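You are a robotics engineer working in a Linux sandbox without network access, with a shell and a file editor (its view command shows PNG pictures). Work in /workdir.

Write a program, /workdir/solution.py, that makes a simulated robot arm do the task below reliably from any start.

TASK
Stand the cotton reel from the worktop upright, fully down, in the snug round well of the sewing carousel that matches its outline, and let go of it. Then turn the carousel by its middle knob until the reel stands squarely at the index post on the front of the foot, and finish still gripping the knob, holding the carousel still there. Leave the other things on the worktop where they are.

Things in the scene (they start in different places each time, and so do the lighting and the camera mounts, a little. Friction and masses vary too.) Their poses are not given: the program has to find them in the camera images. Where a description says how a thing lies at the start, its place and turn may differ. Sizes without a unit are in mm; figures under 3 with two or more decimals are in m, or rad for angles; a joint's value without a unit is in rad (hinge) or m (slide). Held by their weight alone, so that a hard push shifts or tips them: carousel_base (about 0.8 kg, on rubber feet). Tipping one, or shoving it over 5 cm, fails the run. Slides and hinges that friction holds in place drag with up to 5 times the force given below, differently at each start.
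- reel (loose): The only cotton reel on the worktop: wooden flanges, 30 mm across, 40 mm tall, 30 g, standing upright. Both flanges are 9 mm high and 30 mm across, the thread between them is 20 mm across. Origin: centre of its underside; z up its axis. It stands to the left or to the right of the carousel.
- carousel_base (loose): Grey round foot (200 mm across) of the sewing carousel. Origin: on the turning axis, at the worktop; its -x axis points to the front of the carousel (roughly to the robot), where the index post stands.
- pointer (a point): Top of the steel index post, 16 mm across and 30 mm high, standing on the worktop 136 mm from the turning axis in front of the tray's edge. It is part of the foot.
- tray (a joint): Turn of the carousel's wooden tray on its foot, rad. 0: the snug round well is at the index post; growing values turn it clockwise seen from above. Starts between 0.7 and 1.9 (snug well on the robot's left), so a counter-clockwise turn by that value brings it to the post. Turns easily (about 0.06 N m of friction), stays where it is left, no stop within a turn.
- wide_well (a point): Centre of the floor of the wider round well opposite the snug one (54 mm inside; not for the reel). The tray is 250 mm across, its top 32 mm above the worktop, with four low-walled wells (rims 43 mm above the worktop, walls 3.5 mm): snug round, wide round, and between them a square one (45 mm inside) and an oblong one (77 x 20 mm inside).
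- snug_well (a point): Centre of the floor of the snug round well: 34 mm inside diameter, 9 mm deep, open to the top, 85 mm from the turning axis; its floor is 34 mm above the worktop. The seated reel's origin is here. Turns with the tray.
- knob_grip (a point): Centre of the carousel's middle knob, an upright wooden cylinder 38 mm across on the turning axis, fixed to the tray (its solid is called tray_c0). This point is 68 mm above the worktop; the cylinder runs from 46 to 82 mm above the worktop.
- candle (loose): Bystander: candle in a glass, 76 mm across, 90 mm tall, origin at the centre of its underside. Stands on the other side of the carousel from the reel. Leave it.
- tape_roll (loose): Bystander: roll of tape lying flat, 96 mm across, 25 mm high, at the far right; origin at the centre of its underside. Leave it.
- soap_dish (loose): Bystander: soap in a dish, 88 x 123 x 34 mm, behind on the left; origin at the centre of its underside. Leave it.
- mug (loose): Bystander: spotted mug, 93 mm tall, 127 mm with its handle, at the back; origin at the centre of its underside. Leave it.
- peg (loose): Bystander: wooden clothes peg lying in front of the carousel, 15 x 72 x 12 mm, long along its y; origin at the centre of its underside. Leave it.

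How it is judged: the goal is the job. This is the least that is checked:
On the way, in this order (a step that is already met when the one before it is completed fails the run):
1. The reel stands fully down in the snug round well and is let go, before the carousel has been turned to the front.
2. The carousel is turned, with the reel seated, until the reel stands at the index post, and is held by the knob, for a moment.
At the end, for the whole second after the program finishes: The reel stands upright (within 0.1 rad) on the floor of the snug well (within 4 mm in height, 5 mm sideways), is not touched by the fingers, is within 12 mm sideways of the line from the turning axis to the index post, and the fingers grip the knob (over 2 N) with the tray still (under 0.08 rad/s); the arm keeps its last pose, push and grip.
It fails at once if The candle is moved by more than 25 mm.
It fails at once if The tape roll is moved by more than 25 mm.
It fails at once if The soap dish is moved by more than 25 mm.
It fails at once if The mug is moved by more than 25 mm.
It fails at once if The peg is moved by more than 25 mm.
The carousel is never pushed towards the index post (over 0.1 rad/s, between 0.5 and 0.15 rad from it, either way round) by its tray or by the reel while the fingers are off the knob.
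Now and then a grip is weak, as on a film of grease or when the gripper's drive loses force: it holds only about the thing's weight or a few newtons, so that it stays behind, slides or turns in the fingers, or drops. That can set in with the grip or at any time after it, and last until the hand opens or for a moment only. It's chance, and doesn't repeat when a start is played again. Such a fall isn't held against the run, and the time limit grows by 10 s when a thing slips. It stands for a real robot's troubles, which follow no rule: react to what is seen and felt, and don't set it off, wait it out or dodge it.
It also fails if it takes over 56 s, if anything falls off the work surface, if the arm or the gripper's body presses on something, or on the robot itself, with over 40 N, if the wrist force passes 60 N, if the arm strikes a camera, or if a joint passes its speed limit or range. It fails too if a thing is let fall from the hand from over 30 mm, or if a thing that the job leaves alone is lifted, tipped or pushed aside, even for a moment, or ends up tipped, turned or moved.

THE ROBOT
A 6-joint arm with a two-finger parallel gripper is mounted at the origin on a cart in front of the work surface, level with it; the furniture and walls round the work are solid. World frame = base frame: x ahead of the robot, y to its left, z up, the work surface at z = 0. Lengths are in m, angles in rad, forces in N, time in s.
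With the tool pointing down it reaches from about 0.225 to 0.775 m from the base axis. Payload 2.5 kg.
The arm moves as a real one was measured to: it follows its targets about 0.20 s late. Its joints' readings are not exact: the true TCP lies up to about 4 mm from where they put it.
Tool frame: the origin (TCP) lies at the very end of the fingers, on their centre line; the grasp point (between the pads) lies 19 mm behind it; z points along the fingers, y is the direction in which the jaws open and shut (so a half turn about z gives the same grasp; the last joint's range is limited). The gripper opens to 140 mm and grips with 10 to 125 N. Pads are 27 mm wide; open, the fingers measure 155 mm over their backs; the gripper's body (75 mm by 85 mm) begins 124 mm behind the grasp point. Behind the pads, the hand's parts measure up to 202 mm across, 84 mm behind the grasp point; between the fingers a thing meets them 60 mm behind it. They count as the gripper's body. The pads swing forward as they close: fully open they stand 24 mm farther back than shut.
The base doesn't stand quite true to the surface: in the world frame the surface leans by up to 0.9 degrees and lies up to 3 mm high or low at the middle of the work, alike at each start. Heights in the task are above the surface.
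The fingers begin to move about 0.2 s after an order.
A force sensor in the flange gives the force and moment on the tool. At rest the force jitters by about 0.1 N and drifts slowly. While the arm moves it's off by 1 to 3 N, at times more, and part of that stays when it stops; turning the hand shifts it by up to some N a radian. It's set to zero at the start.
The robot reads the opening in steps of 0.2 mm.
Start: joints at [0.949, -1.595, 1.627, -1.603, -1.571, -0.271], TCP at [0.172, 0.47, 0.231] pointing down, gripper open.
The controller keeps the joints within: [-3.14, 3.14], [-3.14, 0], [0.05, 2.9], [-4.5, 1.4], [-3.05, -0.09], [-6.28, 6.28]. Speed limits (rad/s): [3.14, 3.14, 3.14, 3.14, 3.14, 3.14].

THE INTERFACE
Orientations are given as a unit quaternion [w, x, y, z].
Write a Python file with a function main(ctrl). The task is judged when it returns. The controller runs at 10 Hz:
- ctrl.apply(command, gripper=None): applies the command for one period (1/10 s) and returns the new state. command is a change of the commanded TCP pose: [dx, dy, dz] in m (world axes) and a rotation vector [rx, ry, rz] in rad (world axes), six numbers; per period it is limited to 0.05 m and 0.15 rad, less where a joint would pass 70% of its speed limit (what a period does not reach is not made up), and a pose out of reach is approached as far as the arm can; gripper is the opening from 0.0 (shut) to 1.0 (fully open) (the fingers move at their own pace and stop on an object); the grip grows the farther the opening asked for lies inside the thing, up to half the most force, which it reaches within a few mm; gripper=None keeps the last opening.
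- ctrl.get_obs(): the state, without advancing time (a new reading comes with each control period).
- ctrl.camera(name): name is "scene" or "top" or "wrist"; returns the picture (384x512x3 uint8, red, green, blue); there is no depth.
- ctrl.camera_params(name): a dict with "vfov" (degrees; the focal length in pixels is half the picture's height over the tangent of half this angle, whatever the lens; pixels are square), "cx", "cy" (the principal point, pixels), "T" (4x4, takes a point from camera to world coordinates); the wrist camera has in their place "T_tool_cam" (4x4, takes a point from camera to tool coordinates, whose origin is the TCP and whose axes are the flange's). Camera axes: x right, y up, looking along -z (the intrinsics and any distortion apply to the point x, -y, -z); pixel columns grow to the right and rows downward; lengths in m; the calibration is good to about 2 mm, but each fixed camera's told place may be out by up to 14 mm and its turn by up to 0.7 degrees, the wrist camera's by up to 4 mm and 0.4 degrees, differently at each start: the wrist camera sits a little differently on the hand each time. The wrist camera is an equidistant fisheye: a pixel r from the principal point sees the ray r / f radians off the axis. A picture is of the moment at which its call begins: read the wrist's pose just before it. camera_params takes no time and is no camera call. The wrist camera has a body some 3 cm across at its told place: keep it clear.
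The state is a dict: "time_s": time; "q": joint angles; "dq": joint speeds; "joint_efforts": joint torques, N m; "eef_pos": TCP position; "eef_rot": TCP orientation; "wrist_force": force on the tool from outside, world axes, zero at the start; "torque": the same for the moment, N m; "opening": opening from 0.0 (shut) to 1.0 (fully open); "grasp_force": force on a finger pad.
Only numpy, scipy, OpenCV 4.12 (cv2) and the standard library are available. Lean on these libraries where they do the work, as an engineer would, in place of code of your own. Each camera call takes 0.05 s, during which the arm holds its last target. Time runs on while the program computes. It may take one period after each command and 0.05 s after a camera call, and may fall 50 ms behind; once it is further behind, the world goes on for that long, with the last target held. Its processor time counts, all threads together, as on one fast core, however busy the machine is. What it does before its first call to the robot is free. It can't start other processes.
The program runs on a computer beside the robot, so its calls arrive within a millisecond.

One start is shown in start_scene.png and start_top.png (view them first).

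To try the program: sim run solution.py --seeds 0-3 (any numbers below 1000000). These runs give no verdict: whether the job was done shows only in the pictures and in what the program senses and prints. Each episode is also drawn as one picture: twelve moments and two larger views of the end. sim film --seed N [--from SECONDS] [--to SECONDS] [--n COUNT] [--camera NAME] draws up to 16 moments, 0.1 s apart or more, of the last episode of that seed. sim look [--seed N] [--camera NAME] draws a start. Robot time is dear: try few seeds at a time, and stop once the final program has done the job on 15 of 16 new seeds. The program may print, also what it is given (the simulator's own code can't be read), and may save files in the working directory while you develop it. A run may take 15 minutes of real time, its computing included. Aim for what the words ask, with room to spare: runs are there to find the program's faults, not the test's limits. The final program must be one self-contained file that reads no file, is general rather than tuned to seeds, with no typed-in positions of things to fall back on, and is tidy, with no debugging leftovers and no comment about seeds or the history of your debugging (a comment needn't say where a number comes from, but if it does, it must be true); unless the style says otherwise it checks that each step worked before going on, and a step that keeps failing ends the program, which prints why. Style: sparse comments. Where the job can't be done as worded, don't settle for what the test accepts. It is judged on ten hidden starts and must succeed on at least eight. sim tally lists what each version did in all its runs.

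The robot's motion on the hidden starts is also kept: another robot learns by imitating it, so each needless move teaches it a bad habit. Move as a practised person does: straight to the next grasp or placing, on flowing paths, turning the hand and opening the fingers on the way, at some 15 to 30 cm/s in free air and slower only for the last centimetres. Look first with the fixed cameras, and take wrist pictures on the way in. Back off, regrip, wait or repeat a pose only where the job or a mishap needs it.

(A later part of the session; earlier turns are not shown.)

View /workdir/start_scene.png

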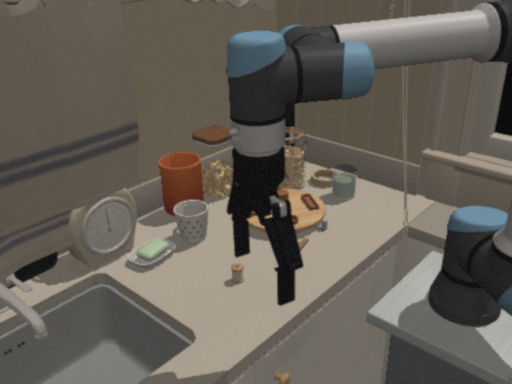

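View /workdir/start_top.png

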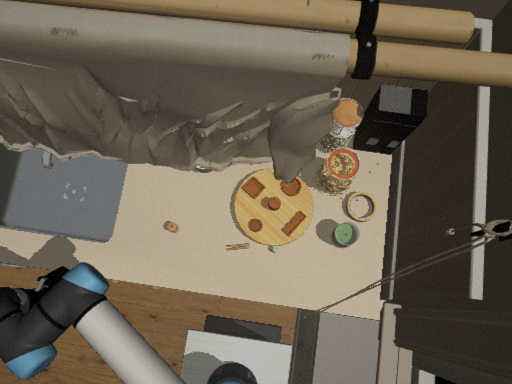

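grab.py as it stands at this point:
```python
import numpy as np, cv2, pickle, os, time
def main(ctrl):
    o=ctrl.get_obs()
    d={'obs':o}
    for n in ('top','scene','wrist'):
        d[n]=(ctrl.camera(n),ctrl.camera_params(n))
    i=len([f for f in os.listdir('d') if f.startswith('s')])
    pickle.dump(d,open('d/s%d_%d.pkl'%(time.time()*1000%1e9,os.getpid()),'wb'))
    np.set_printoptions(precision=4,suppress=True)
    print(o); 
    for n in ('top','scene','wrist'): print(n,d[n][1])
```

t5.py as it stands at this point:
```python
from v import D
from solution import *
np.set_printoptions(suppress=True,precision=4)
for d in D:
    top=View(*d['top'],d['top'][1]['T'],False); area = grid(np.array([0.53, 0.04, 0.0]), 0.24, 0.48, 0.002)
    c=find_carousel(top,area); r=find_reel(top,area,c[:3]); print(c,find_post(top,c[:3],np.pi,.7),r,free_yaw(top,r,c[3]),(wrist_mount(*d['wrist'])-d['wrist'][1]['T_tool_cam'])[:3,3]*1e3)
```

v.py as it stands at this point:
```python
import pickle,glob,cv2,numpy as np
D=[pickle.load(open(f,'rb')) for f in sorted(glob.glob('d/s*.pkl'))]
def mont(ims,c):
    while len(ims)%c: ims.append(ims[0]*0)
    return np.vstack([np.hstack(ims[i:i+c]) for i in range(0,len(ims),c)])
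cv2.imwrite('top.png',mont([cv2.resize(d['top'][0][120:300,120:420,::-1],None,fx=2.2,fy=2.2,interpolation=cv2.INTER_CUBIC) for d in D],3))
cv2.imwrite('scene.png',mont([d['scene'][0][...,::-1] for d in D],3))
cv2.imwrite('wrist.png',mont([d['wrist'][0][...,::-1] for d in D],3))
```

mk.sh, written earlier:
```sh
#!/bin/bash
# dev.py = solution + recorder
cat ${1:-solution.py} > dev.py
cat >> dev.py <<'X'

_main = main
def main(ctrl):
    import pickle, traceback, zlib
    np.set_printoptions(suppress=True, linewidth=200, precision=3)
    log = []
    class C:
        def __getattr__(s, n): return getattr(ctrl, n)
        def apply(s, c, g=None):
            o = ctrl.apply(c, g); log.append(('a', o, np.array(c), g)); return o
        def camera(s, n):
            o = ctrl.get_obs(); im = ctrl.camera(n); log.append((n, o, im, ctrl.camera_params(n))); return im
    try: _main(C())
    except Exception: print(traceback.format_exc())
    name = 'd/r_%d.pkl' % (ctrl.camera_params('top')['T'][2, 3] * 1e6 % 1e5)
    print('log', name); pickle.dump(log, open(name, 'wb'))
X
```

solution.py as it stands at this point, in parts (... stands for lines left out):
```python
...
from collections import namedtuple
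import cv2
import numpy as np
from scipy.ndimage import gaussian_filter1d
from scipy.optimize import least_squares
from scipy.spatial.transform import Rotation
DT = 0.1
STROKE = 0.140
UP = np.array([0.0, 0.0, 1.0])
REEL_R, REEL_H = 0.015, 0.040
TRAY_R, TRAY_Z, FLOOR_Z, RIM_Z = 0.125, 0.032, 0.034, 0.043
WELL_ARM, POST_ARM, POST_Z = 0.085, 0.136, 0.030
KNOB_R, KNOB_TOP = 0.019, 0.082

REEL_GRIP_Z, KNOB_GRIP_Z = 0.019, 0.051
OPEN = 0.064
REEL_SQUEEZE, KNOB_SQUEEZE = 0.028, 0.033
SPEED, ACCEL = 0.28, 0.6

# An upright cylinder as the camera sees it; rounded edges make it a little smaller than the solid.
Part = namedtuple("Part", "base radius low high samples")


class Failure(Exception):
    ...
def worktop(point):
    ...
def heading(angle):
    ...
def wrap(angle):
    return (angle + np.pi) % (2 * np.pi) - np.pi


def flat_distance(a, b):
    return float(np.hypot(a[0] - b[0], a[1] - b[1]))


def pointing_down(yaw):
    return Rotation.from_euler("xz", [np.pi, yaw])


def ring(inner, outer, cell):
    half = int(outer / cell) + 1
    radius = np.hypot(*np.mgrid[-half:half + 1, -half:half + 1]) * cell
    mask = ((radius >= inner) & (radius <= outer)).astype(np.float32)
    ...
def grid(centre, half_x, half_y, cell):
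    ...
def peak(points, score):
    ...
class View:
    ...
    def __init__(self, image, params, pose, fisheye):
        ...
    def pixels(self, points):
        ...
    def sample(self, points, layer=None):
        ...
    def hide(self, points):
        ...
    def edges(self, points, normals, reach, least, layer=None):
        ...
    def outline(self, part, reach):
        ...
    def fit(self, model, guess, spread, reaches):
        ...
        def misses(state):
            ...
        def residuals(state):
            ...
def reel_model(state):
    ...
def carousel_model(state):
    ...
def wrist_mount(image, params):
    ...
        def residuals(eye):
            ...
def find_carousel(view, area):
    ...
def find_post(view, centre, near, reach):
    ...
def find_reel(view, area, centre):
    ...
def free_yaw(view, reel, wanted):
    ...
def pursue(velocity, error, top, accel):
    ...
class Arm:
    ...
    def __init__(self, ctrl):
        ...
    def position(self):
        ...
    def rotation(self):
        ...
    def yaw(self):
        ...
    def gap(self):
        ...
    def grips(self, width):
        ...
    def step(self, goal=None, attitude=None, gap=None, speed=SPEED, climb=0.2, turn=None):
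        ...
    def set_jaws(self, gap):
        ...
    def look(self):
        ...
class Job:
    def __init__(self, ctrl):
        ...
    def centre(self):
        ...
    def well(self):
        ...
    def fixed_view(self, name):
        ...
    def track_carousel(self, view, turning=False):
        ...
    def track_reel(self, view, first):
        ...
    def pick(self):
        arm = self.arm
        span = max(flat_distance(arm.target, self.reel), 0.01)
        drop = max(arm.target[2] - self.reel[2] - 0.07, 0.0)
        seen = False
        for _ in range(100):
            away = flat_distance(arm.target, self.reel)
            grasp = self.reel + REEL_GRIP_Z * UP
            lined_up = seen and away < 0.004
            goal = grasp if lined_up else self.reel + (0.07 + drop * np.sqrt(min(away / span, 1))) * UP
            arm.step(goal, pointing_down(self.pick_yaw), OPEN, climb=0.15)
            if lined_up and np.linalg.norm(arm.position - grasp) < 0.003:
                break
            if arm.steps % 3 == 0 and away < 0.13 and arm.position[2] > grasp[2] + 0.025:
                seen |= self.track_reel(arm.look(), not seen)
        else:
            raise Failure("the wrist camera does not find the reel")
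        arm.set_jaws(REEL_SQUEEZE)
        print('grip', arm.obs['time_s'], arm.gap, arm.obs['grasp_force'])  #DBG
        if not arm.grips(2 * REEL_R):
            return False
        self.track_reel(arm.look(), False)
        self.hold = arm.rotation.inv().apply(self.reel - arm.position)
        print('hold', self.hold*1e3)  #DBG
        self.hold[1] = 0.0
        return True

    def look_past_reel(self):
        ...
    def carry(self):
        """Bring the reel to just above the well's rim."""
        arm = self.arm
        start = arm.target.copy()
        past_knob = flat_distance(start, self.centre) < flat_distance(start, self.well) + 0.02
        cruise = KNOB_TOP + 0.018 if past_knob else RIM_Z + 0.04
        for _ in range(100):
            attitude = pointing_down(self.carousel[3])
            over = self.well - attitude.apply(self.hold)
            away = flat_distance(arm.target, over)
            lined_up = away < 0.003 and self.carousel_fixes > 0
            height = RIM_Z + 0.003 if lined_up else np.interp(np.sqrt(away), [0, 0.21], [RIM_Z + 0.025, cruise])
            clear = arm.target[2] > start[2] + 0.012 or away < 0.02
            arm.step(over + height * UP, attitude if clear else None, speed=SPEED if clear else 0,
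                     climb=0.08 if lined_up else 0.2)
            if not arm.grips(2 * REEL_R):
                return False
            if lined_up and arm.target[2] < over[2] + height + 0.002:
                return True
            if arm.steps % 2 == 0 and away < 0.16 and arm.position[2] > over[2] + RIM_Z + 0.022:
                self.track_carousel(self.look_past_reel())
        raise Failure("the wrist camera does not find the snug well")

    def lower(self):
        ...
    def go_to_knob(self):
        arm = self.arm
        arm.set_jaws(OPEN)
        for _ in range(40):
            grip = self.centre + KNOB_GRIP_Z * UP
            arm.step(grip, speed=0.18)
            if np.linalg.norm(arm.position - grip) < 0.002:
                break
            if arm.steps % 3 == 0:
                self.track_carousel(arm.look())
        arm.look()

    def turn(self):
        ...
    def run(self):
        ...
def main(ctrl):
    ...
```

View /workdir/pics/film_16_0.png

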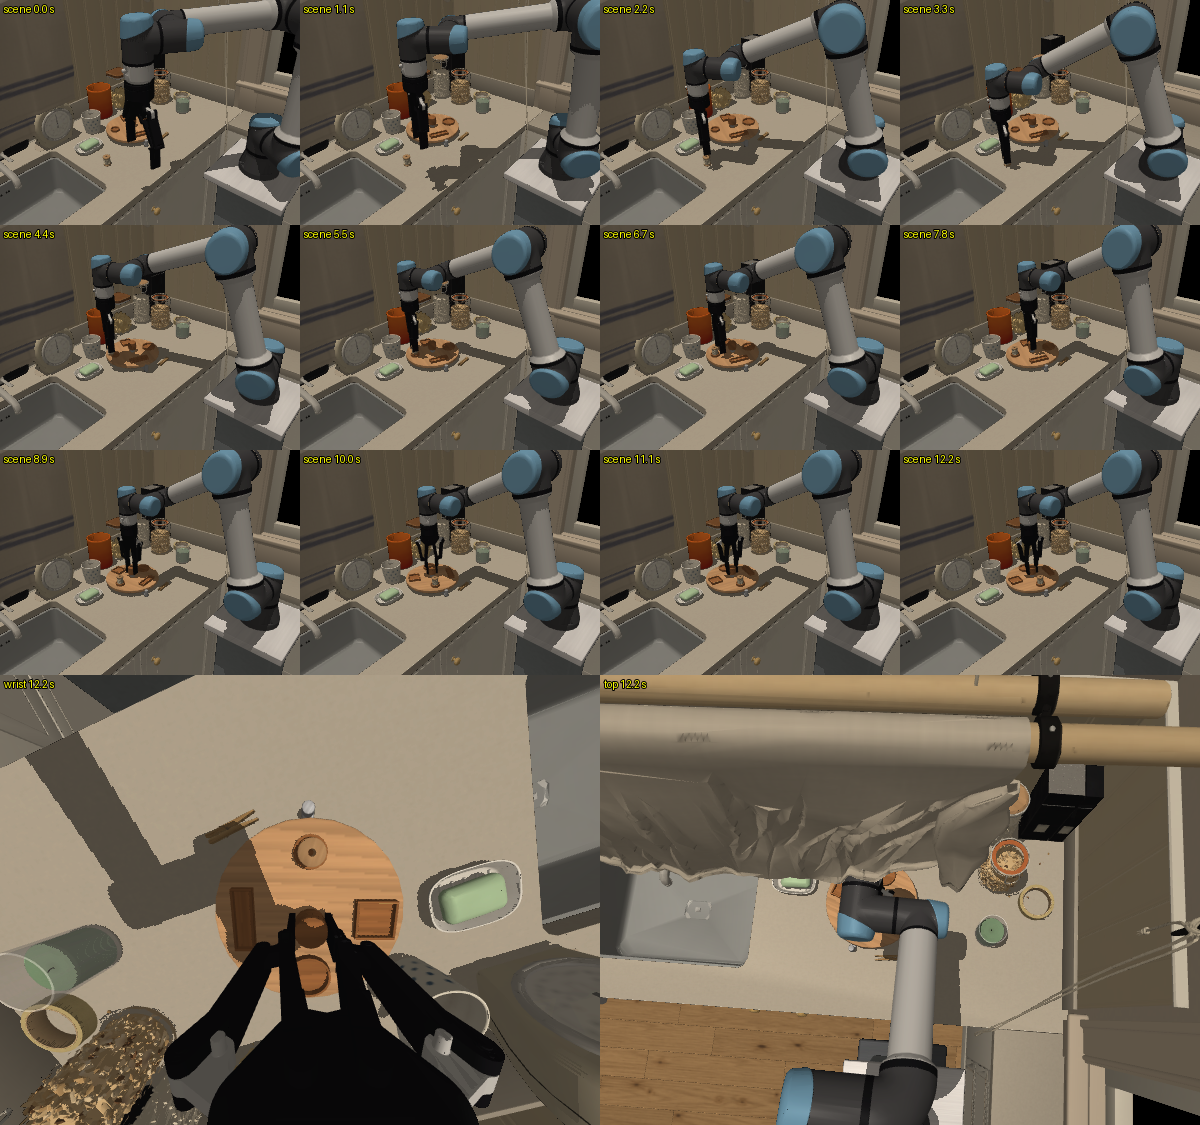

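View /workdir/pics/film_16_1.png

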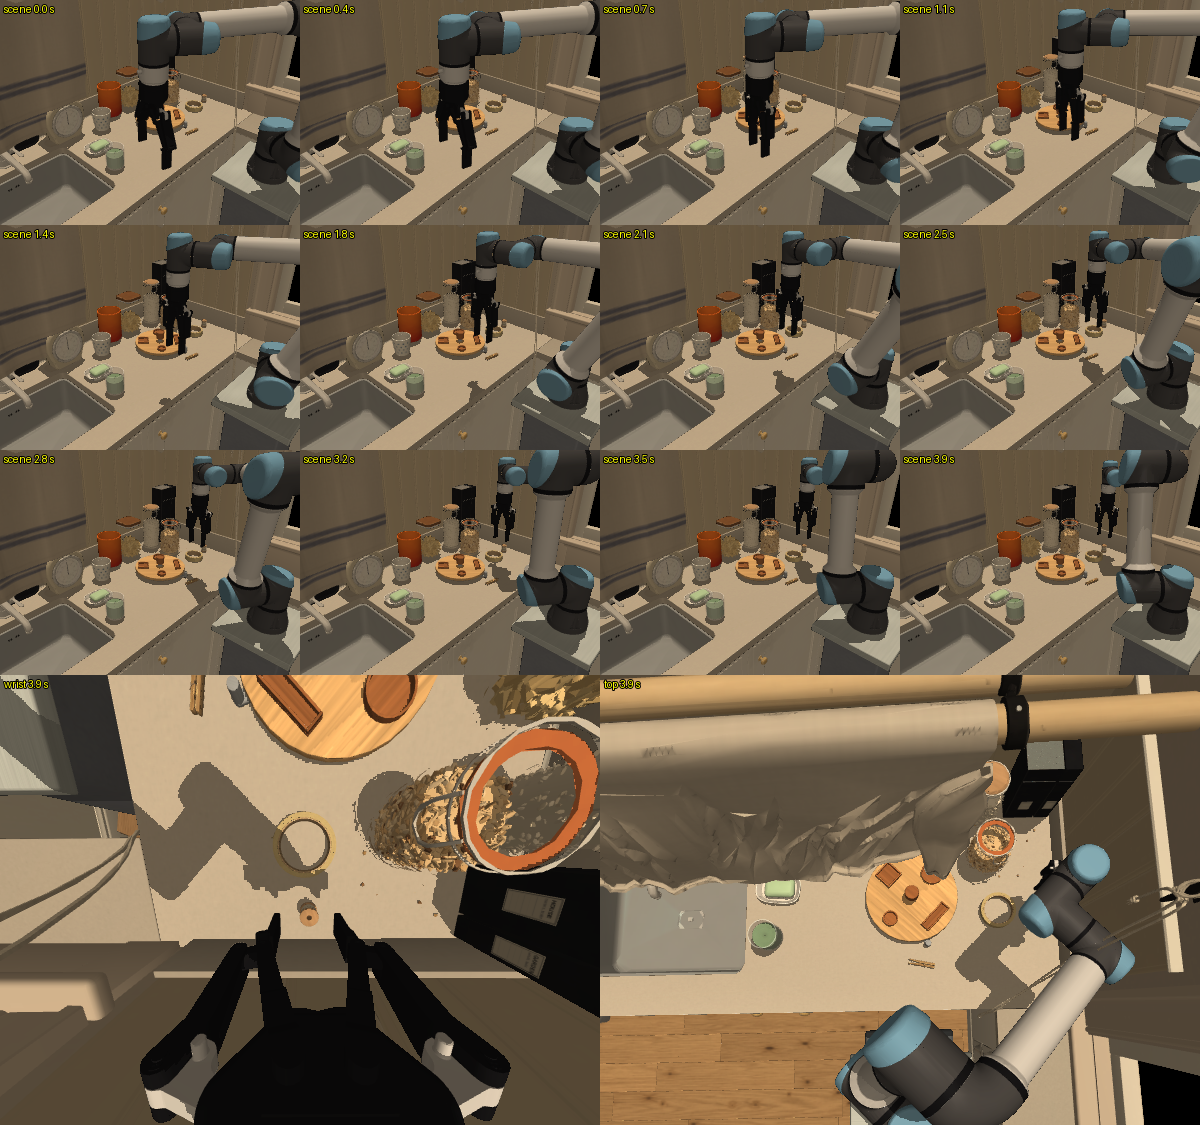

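```bash
cd /workdir; python3 - <<'E'
s=open('solution.py').read()
s=s.replace('''def pointing_down(yaw):
    return Rotation.from_euler("xz", [np.pi, yaw])
''','''def pointing_down(yaw, lean=0.0):
    """Hand attitude with the camera side towards yaw, leaning that way about the jaws' axis."""
    return Rotation.from_euler("xyz", [np.pi, lean, yaw])


def wall_lean(point, yaw):
    return np.arcsin(np.clip((WRIST_MIN_Y - point[1]) / (HAND_LENGTH * np.sin(yaw)), 0, 0.5))
''').replace('''SPEED, ACCEL''','''HAND_LENGTH, WRIST_MIN_Y = 0.34, -0.29  # with the wrist farther right, the forearm nears the side wall
SPEED, ACCEL''',1).replace("0.028, 0.033","0.0273, 0.034")
s=s.replace('''            arm.step(goal, pointing_down(self.pick_yaw), OPEN, climb=0.15)
''','''            self.lean = wall_lean(self.reel, self.pick_yaw)
            arm.step(goal, pointing_down(self.pick_yaw, self.lean), OPEN, climb=0.15)
''').replace("pointing_down(self.carousel[3])\n","pointing_down(self.carousel[3], self.lean)\n")
s=s.replace("arm.step(grip, speed=0.18)","arm.step(grip, pointing_down(self.carousel[3]), speed=0.18)")
s=s.replace('''            if not arm.grips(2 * REEL_R):
                return False
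            if lined''','''            print('c', round(arm.gap*1e3,1), round(arm.obs['grasp_force'],1), end='; ')  #DBG
            if lined''')
s=s.replace('''        if not arm.grips(2 * REEL_R):
            return False
''','')
open('solution.py','w').write(s)
E
./mk.sh; sim run dev.py --seeds 1-4 | grep -v '^ *post'; sim run grab.py --seeds 8-31 >/dev/null; python3 t5.py
```

```text
seed 1: ran (14.15 s, 0.05 s of it while the program computed)
  peaks (forces smoothed over 0.04 s; joint_speed as a share of its limit): {'wrist_N': 8.97, 'joint_speed': 0.28}
  printed:
    reel 3.15 [ 466. -205.  143.] [ 534.6 -352.1    5.2] 0.6
    reel 3.5 [ 501. -283.  128.] [ 533.8 -352.4    5.2] 1.0
    reel 3.85 [ 527. -338.  105.] [ 533.3 -352.6    5.2] 1.0
    reel 4.2 [ 533. -352.   70.] [ 533.1 -352.5    5.2] 1.0
    grip 5.25 0.027661 8.14379302195448
    reel 5.25 [ 533. -353.   24.] [ 533.2 -352.7    5.2] 0.9
    hold [ 3.322  0.049 18.781]
    c 27.7 8.1; c 27.7 8.1; c 27.7 8.1; c 27.7 8.1; c 27.7 8.1; c 27.7 8.1; c 27.7 8.1; c 27.7 8.1; c 27.7 8.1; c 27.7 8.1; c 27.7 8.1; c 27.7 8.1; c 27.7 8.1; c 27.7 8.1; c 27.7 8.1; car 6.8 [518. -93. 123.] [ 567.2   -9.4    4.6 2388.7] 0.89 1.0
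    c 27.7 8.1; c 27.7 8.1; car 7.05 [514. -33. 123.] [ 567.    -9.4    4.6 2385.8] 0.79 0.64
    c 27.7 8.1; c 27.7 8.1; car 7.3 [509.  15. 122.] [ 567.3   -9.3    4.3 2388.4] 0.59 0.73
    c 27.7 8.1; c 27.7 8.1; car 7.55 [506.  42. 110.] [ 567.5   -9.3    4.1 2387.5] 0.5 0.42
    c 27.7 8.1; c 27.7 8.1; car 7.8 [505.  48.  95.] [ 567.5   -9.5    3.9 2390.1] 0.46 0.33
    c 27.7 8.1; c 27.7 8.1; low 8.15 [ 0.   0.  16.5] [1.9 7.  0.4] 8.1
    low 8.25 [ 0.  -0.  12.6] [1.3 7.1 0.2] 8.1
    low 8.35 [-0.1  0.   9.4] [1.5 6.9 0.3] 8.1
    low 8.45 [-0.   0.   6.7] [1.9 7.2 0. ] 8.1
    low 8.55 [-0.  -0.   4.2] [1.6 7.3 0.5] 8.1
    low 8.65 [-0.1 -0.   1.9] [1.5 7.1 0.1] 8.1
    low 8.75 [-0.1 -0.   0.7] [1.8 7.  0.4] 8.1
    car 9.35 [513.  41.  56.] [ 567.4   -9.3    4.3 2389.1] 0.42 0.53
    car 9.7 [547.  10.  56.] [ 567.4   -9.8    4.5 2388.1] 0.69 0.61
    knob 10.6 0.03582 47.14741978794336 [-2.4  5.4  6.7]
    car 10.7 [567. -10.  56.] [ 567.7   -9.8    4.4 2386.6] 0.79 0.84
    car 11.05 [567. -10.  56.] [ 567.7   -9.8    4.4 2465.4] 0.76 0.78
    car 11.4 [567. -10.  56.] [ 567.6  -10.     4.4 2692.1] 0.76 0.92
    car 11.75 [567. -10.  56.] [ 567.6  -10.2    4.4 2960. ] 0.79 0.77
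    car 12.1 [567. -10.  56.] [ 567.5  -10.3    4.5 3229.2] 0.79 0.77
    car 12.45 [567. -10.  56.] [ 567.7  -10.4    4.6 3411.2] 0.78 0.72
    car 12.8 [567. -10.  56.] [ 567.7  -10.4    4.4 3447.6] 0.76 0.72
    log d/r_64764.pkl
seed 2: ran (14.53 s, 0.08 s of it while the program computed)
  peaks (forces smoothed over 0.04 s; joint_speed as a share of its limit): {'wrist_N': 17.15, 'joint_speed': 0.31}
  printed:
    reel 2.8833 [ 410. -137.  142.] [ 443.2 -247.4    4.3] 0.96
    reel 3.2333 [ 434. -211.  119.] [ 442.7 -247.6    4.3] 1.0
    reel 3.5833 [ 442. -245.   88.] [ 442.2 -247.1    4.3] 1.0
    grip 4.7333 0.027462 6.520395104165573
    reel 4.7333 [ 442. -247.   23.] [ 441.9 -247.3    4.3] 0.54
    hold [-0.15  -0.346 19.106]
    c 27.5 6.4; c 27.5 6.4; c 27.5 6.4; c 27.5 6.4; c 27.5 6.4; c 27.5 6.4; c 27.5 6.4; c 27.5 6.4; c 27.5 6.4; c 27.5 6.4; c 27.5 6.4; c 27.5 6.4; c 27.5 6.4; c 27.5 6.4; c 27.5 6.4; c 27.5 6.4; car 6.3833 [547.  21. 124.] [ 593.8   98.1    4.1 1439.7] 0.89 0.92
    c 27.5 6.4; c 27.5 6.4; car 6.6333 [568.  77. 124.] [ 593.6   97.9    3.8 1442.8] 0.82 1.0
    c 27.5 6.4; c 27.5 6.4; car 6.8833 [586. 128. 124.] [ 593.3   97.6    3.5 1443.2] 0.75 1.0
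    c 27.5 6.4; c 27.5 6.4; car 7.1333 [599. 165. 118.] [ 592.9   97.3    3.  1439.2] 0.67 0.84
    c 27.5 6.4; c 27.5 6.4; car 7.3833 [603. 180. 103.] [ 592.5   96.8    2.9 1439. ] 0.6 0.55
    c 27.5 6.4; c 27.5 6.4; c 27.5 6.4; low 7.8333 [-0.   0.  16.8] [ 0.1 -0.3 -0.3] 6.4
    low 7.9333 [ 0.1 -0.  12.7] [-0.1 -0.1 -0.1] 6.4
    low 8.0333 [ 0.  -0.   9.5] [0.2 0.4 0.2] 6.4
    low 8.1333 [ 0.  -0.   6.8] [0.1 0.4 0.2] 6.4
    low 8.2333 [0.  0.  4.2] [-0.   0.4  0.1] 6.4
    low 8.3333 [-0.  0.  2.] [ 0.1  0.2 -0.4] 6.4
    low 8.4333 [-0.   0.   0.8] [ 0.3  0.2 -0.1] 6.4
    car 9.0333 [602. 170.  56.] [ 592.3   96.     3.2 1439.7] 0.53 0.64
    car 9.3833 [596. 125.  56.] [ 592.5   96.     3.4 1441.1] 0.66 0.62
    car 9.7333 [593.  98.  56.] [ 592.9   96.7    3.5 1443.1] 0.77 0.67
    knob 10.4333 0.03582 47.43605375289917 [-9.   0.7  9.9]
    car 10.7333 [592.  97.  56.] [ 593.5   96.7    3.7 1475.6] 0.77 0.77
    car 11.0833 [592.  97.  56.] [ 593.4   96.8    3.7 1664. ] 0.76 0.75
    car 11.4333 [592.  97.  56.] [ 593.5   96.9    3.8 1928.7] 0.77 0.73
    car 11.7833 [592.  97.  56.] [ 593.3   96.8    4.  2195.7] 0.75 0.73
    car 12.1333 [592.  96.  56.] [ 593.2   96.7    4.  2460.8] 0.75 0.78
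    car 12.4833 [592.  96.  56.] [ 593.1   96.6    4.  2716.9] 0.76 0.77
    car 12.8333 [592.  96.  56.] [ 593.2   96.5    4.  2842.8] 0.76 0.77
    car 13.1833 [592.  96.  56.] [ 593.2   96.5    4.1 2856.2] 0.78 0.77
    log d/r_2571.pkl
seed 3: ran (11.05 s, 0.05 s of it while the program computed)
  peaks (forces smoothed over 0.04 s; joint_speed as a share of its limit): {'wrist_N': 8.39, 'joint_speed': 0.39}
  printed:
    reel 1.7 [438. 303. 149.] [483.2 293.3   3.4] 0.98
    reel 2.05 [477. 289. 112.] [483.8 292.6   3.4] 0.96
    reel 2.4 [484. 293.  69.] [483.7 292.6   3.4] 0.96
    grip 3.45 0.027462 6.482589233837075
    reel 3.45 [484. 293.  22.] [483.9 292.7   3.4] 0.56
    hold [-0.001  0.166 19.095]
    c 27.5 6.4; c 27.5 6.4; c 27.5 6.4; c 27.5 6.4; c 27.5 6.5; c 27.5 6.5; c 27.5 6.5; car 4.2 [496. 251.  92.] [ 593.3   58.8    7.3 2424.6] 0.07 0.19
    c 27.5 6.5; c 27.5 6.5; car 4.45 [511. 200. 105.] [ 593.    57.9    7.  2416.1] 0.19 0.0
    c 27.5 6.5; c 27.5 6.5; car 4.7 [524. 153. 106.] [ 593.3   55.3    4.9 2390.2] 0.43 0.17
    c 27.5 6.5; c 27.5 6.5; car 4.95 [531. 124. 101.] [ 593.4   54.     4.7 2391.4] 0.51 0.23
    c 27.5 6.5; c 27.5 6.5; c 27.5 6.5; low 5.4 [ 0.   0.2 17.6] [-1.9  0.2 -0.4] 6.5
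    low 5.5 [-0.   0.1 13. ] [-2.1  0.  -0.8] 6.5
    low 5.6 [-0.   0.   9.6] [-1.9  0.1 -0.4] 6.5
    low 5.7 [-0.  -0.   6.8] [-2.   0.5 -0.2] 6.5
    low 5.8 [ 0.  -0.   4.2] [-1.7  0.1 -0.5] 6.5
    low 5.9 [-0. -0.  2.] [-2.3  0.4 -0.6] 6.5
    low 6.0 [-0.  -0.   0.8] [-2.3  0.3 -0.6] 6.5
    car 6.6 [539. 105.  56.] [ 593.4   53.7    4.5 2390.2] 0.53 0.61
    car 6.95 [573.  73.  56.] [ 593.6   53.5    4.3 2389.4] 0.64 0.67
    knob 7.85 0.03582 47.17262730002403 [-6.7 -1.   5.8]
    car 7.95 [593.  53.  56.] [ 593.9   53.7    4.2 2388.2] 0.76 1.0
    car 8.3 [593.  53.  56.] [ 593.9   53.6    4.3 2467.5] 0.77 1.0
    car 8.65 [593.  53.  56.] [ 593.8   53.5    4.4 2694.8] 0.75 0.92
    car 9.0 [593.  53.  56.] [ 593.7   53.3    4.4 2963.1] 0.75 0.73
    car 9.35 [593.  53.  56.] [ 593.7   53.1    4.4 3153.1] 0.76 0.7
    car 9.7 [593.  53.  56.] [ 593.7   53.     4.4 3194.6] 0.76 0.7
    log d/r_95866.pkl
seed 4: ran (11.77 s, 0.07 s of it while the program computed)
  peaks (forces smoothed over 0.04 s; joint_speed as a share of its limit): {'wrist_N': 14.89, 'joint_speed': 0.27}
  printed:
    reel 1.375 [393. 399. 182.] [549.5 359.7   3.7] 1.0
    reel 1.725 [475. 377. 157.] [549.5 359.    3.7] 1.0
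    reel 2.075 [535. 363. 123.] [549.6 358.1   3.7] 0.98
    reel 2.425 [549. 359.  81.] [549.6 357.8   3.7] 0.98
    grip 3.475 0.027661 8.32164062495167
    reel 3.475 [550. 358.  23.] [549.7 357.8   3.7] 0.65
    hold [-0.138  0.121 19.133]
    c 27.7 8.3; c 27.7 8.3; c 27.7 8.3; c 27.7 8.3; c 27.7 8.3; c 27.7 8.3; c 27.7 8.3; car 4.225 [569. 320.  93.] [ 608.6  121.3    2.2 1373.3] 0.15 0.02
    c 27.7 8.3; c 27.7 8.3; car 4.475 [592. 272. 105.] [ 609.3  118.9    3.7 1425.9] 0.24 0.19
    c 27.7 8.3; c 27.7 8.3; car 4.725 [611. 232. 106.] [ 608.7  119.5    3.5 1425.9] 0.51 0.0
    c 27.7 8.3; c 27.7 8.3; car 4.975 [620. 209.  99.] [ 608.5  119.5    3.4 1419. ] 0.56 0.12
    c 27.7 8.3; c 27.7 8.3; c 27.7 8.3; low 5.425 [-0.1  0.  16.2] [ 0.6 -0.4 -0.4] 8.3
    low 5.525 [-0.   0.  12.5] [ 0.8 -0.7 -0.5] 8.3
    low 5.625 [0.  0.  9.4] [ 0.8 -0.4 -0.2] 8.3
    low 5.725 [0.  0.  6.7] [ 1.  -0.6  0.2] 8.3
    low 5.825 [-0.  -0.   4.2] [ 0.9 -0.7 -0. ] 8.3
    low 5.925 [-0.  -0.   1.9] [ 0.7 -0.8 -0.3] 8.3
    low 6.025 [-0.  -0.1  0.7] [ 0.8 -0.6 -0.2] 8.3
    car 6.625 [620. 192.  56.] [ 608.3  119.1    3.8 1429. ] 0.54 0.53
    car 6.975 [613. 147.  56.] [ 608.2  119.3    4.  1427.3] 0.64 0.8
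    knob 7.875 0.03582 47.35071815550327 [-5.9 -0.   7.4]
    car 7.975 [608. 119.  56.] [ 608.7  119.4    4.1 1429.2] 0.78 0.84
    car 8.325 [608. 119.  56.] [ 608.6  119.4    4.1 1506.9] 0.78 0.84
    car 8.675 [608. 119.  56.] [ 608.6  119.5    4.2 1734.2] 0.78 0.88
    car 9.025 [608. 119.  56.] [ 608.5  119.5    4.3 2003.2] 0.78 0.92
    car 9.375 [608. 119.  56.] [ 608.3  119.5    4.3 2273.2] 0.79 0.94
    car 9.725 [608. 119.  56.] [ 608.2  119.4    4.4 2541.7] 0.78 1.0
    car 10.075 [608. 119.  56.] [ 608.3  119.4    4.5 2768.2] 0.77 1.0
    car 10.425 [608. 119.  56.] [ 608.3  119.3    4.4 2844.6] 0.78 1.0
    log d/r_57891.pkl
seed 1 drawn, picture: /workdir/pics/film_20_1.png
seed 2 drawn, picture: /workdir/pics/film_20_2.png
seed 3 drawn, picture: /workdir/pics/film_20_3.png
seed 4 drawn, picture: /workdir/pics/film_20_4.png
4 run
[0.602  0.098  0.0047 1.425 ] 2.8535926535897937 [ 0.45   -0.244   0.0043] 1.4707963267948965 [ 4.8396  0.339  -0.4657]
[0.592  0.04   0.0048 2.37  ] 3.197592653589794 [0.482  0.276  0.0034] 2.1707963267948966 [1.7755 1.3312 1.5582]
[0.554  0.008  0.0045 2.385 ] 3.449592653589794 [ 0.518 -0.328  0.005] 2.1707963267948966 [3.4044 4.0031 0.4034]
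[0.574  0.12   0.0044 1.11  ] 2.8015926535897933 [0.484  0.36   0.0032] 1.0707963267948966 [3.8306 0.321  1.1923]
[0.594  0.12   0.0046 1.41  ] 2.8535926535897937 [0.536  0.352  0.0036] 1.3707963267948966 [ 0.7809  1.1519 -3.2413]
[0.546  0.058  0.0044 2.22  ] 2.989592653589794 [0.424  0.398  0.0027] 1.8707963267948964 [-0.8572  0.0943 -1.4401]
[0.554  0.026  0.0045 1.185 ] 3.0575926535897935 [ 0.548  -0.334   0.0052] 1.1707963267948966 [1.9316 0.0148 3.0817]
[0.594  0.09   0.0047 1.89  ] 2.957592653589794 [ 0.386  -0.294   0.0039] 1.8707963267948964 [2.2125 1.9961 1.2492]
[0.568  0.048  0.0046 1.575 ] 2.909592653589794 [0.332  0.268  0.0023] 1.5707963267948966 [ 4.163   3.9296 -1.8508]
[0.528  0.084  0.0042 1.935 ] 2.8175926535897933 [0.408  0.35   0.0027] 1.9707963267948965 [ 5.0192 -0.5026 -1.0464]
[ 0.622  -0.02    0.0051  1.755 ] 3.317592653589794 [ 0.362  -0.336   0.0039] 1.7707963267948965 [ 1.5638 -0.6433  0.6896]
[ 0.586  -0.004   0.0048  1.59  ] 3.3375926535897937 [0.498  0.216  0.0037] 1.5707963267948966 [2.9314 2.2255 1.1555]
[0.552  0.148  0.0042 1.785 ] 2.9215926535897934 [ 0.384  -0.24    0.0038] 1.7707963267948965 [0.6085 1.741  2.5526]
[0.578  0.056  0.0046 1.935 ] 3.401592653589794 [ 0.42   -0.166   0.0039] 1.9707963267948965 [3.4155 0.496  0.0672]
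[0.618  0.076  0.0049 2.16  ] 2.981592653589794 [0.578  0.37   0.0039] 2.1707963267948966 [ 1.6353 -1.2032  1.4061]
[0.562  0.182  0.0042 1.44  ] 2.8295926535897937 [0.336  0.3    0.0023] 1.4707963267948965 [1.4113 4.8981 2.0481]
[0.572  0.044  0.0046 2.085 ] 3.045592653589794 [ 0.418  -0.306   0.0042] 2.0707963267948966 [-0.5815  1.5841  2.7085]
[0.548  0.124  0.0042 0.99  ] 2.8575926535897933 [ 0.398  -0.218   0.0039] 0.9707963267948966 [4.3016 0.6284 2.8225]
[ 0.582  -0.002   0.0048  1.77  ] 2.8495926535897933 [ 0.528  -0.224   0.0049] 1.7707963267948965 [ 2.533   3.1588 -0.1458]
[0.578  0.128  0.0045 1.59  ] 3.045592653589794 [ 0.448  -0.194   0.0042] 1.5707963267948966 [4.0564 1.5968 1.6085]
[ 0.568  -0.012   0.0047  1.965 ] 3.165592653589794 [ 0.498  -0.196   0.0046] 1.9707963267948965 [2.0785 1.086  1.3335]
[0.622 0.042 0.005 1.38 ] 2.8535926535897937 [0.504  0.278  0.0036] 1.3707963267948966 [0.4004 0.6993 1.2529]
[0.54   0.114  0.0042 1.365 ] 2.8655926535897933 [ 0.384 -0.346  0.004] 1.3707963267948966 [2.8902 0.4819 3.4202]
[0.576  0.038  0.0046 1.995 ] 3.253592653589794 [ 0.432  -0.348   0.0044] 1.9707963267948965 [ 3.0681  0.4814 -1.198 ]
[0.542  0.042  0.0044 2.355 ] 3.061592653589794 [0.346  0.37   0.0022] 2.1707963267948966 [3.3514 3.9239 0.3209]
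[ 0.552  -0.022   0.0046  1.785 ] None [0.504  0.3    0.0035] 1.7707963267948965 [-1.3617  4.3783 -1.2918]
[0.586  0.008  0.0048 1.59  ] 3.2815926535897937 [ 0.508  -0.194   0.0046] 1.5707963267948966 [5.081  2.2613 0.8735]
[0.558  0.106  0.0044 1.2   ] 3.029592653589794 [ 0.456  -0.228   0.0043] 1.1707963267948966 [ 1.1967 -1.6864 -1.0989]
[0.58   0.122  0.0045 2.115 ] 2.997592653589794 [0.374  0.22   0.0027] 2.0707963267948966 [4.0255 0.8722 1.7969]
[0.512  0.164  0.0039 2.07  ] 2.8215926535897937 [0.514  0.366  0.0034] 2.0707963267948966 [-0.2244  2.6795 -1.3474]
[ 0.564  -0.006   0.0046  1.575 ] 3.213592653589794 [0.43   0.228  0.0031] 1.5707963267948966 [ 3.5023  1.4132 -1.7022]
[0.576  0.034  0.0046 1.605 ] 3.1295926535897935 [ 0.558 -0.204  0.005] 1.1707963267948966 [-0.0751 -2.2239  0.8772]
```

```bash
cd /workdir; cat > v5.py <<'E'
import sys,pickle,cv2,numpy as np
from v import mont
out=[]
for n in sys.argv[1:]:
    L=pickle.load(open('d/r_%s.pkl'%n,'rb'))
    W=[e for e in L if e[0]=='wrist']
    k=[i for i,e in enumerate(W) if e[1]['opening']<.22]
    for i in [k[0],k[1],k[-3],k[-2],k[-1],k[-1]+1,k[-1]+2,k[-1]+4]:
        e=W[i]; im=cv2.resize(e[2][100:340,190:360,::-1],None,fx=1.45,fy=1.45,interpolation=cv2.INTER_CUBIC); cv2.putText(im,'%.2f'%e[1]['time_s'],(3,14),0,.5,(0,0,255)); out.append(im)
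cv2.imwrite('z.png',mont(out,8))
E
python3 v5.py 75625 64764 2571 95866 57891
cat > t6.py <<'E'
from v import *
from solution import *
out=[]
for d in D:
    top=View(*d['top'],d['top'][1]['T'],False); area = grid(np.array([0.53, 0.04, 0.0]), 0.24, 0.48, 0.002)
    c=find_carousel(top,area); r=find_reel(top,area,c[:3]); p=find_post(top,c[:3],np.pi,.7)
    im=cv2.resize(d['top'][0][...,::-1],None,fx=2,fy=2)
    for P in [r+.04*UP,c[:3]+.04*UP+.085*heading(c[3])]+([c[:3]+.03*UP+.136*heading(p)] if p else []): cv2.circle(im,tuple((top.pixels(P)*2+.5).astype(int)),13,(255,0,0))
    out.append(cv2.resize(im[300:540,230:830],None,fx=.82,fy=.82))
cv2.imwrite('top.png',mont(out,4))
E
python3 t6.py
```

View /workdir/z.png

View /workdir/top.png

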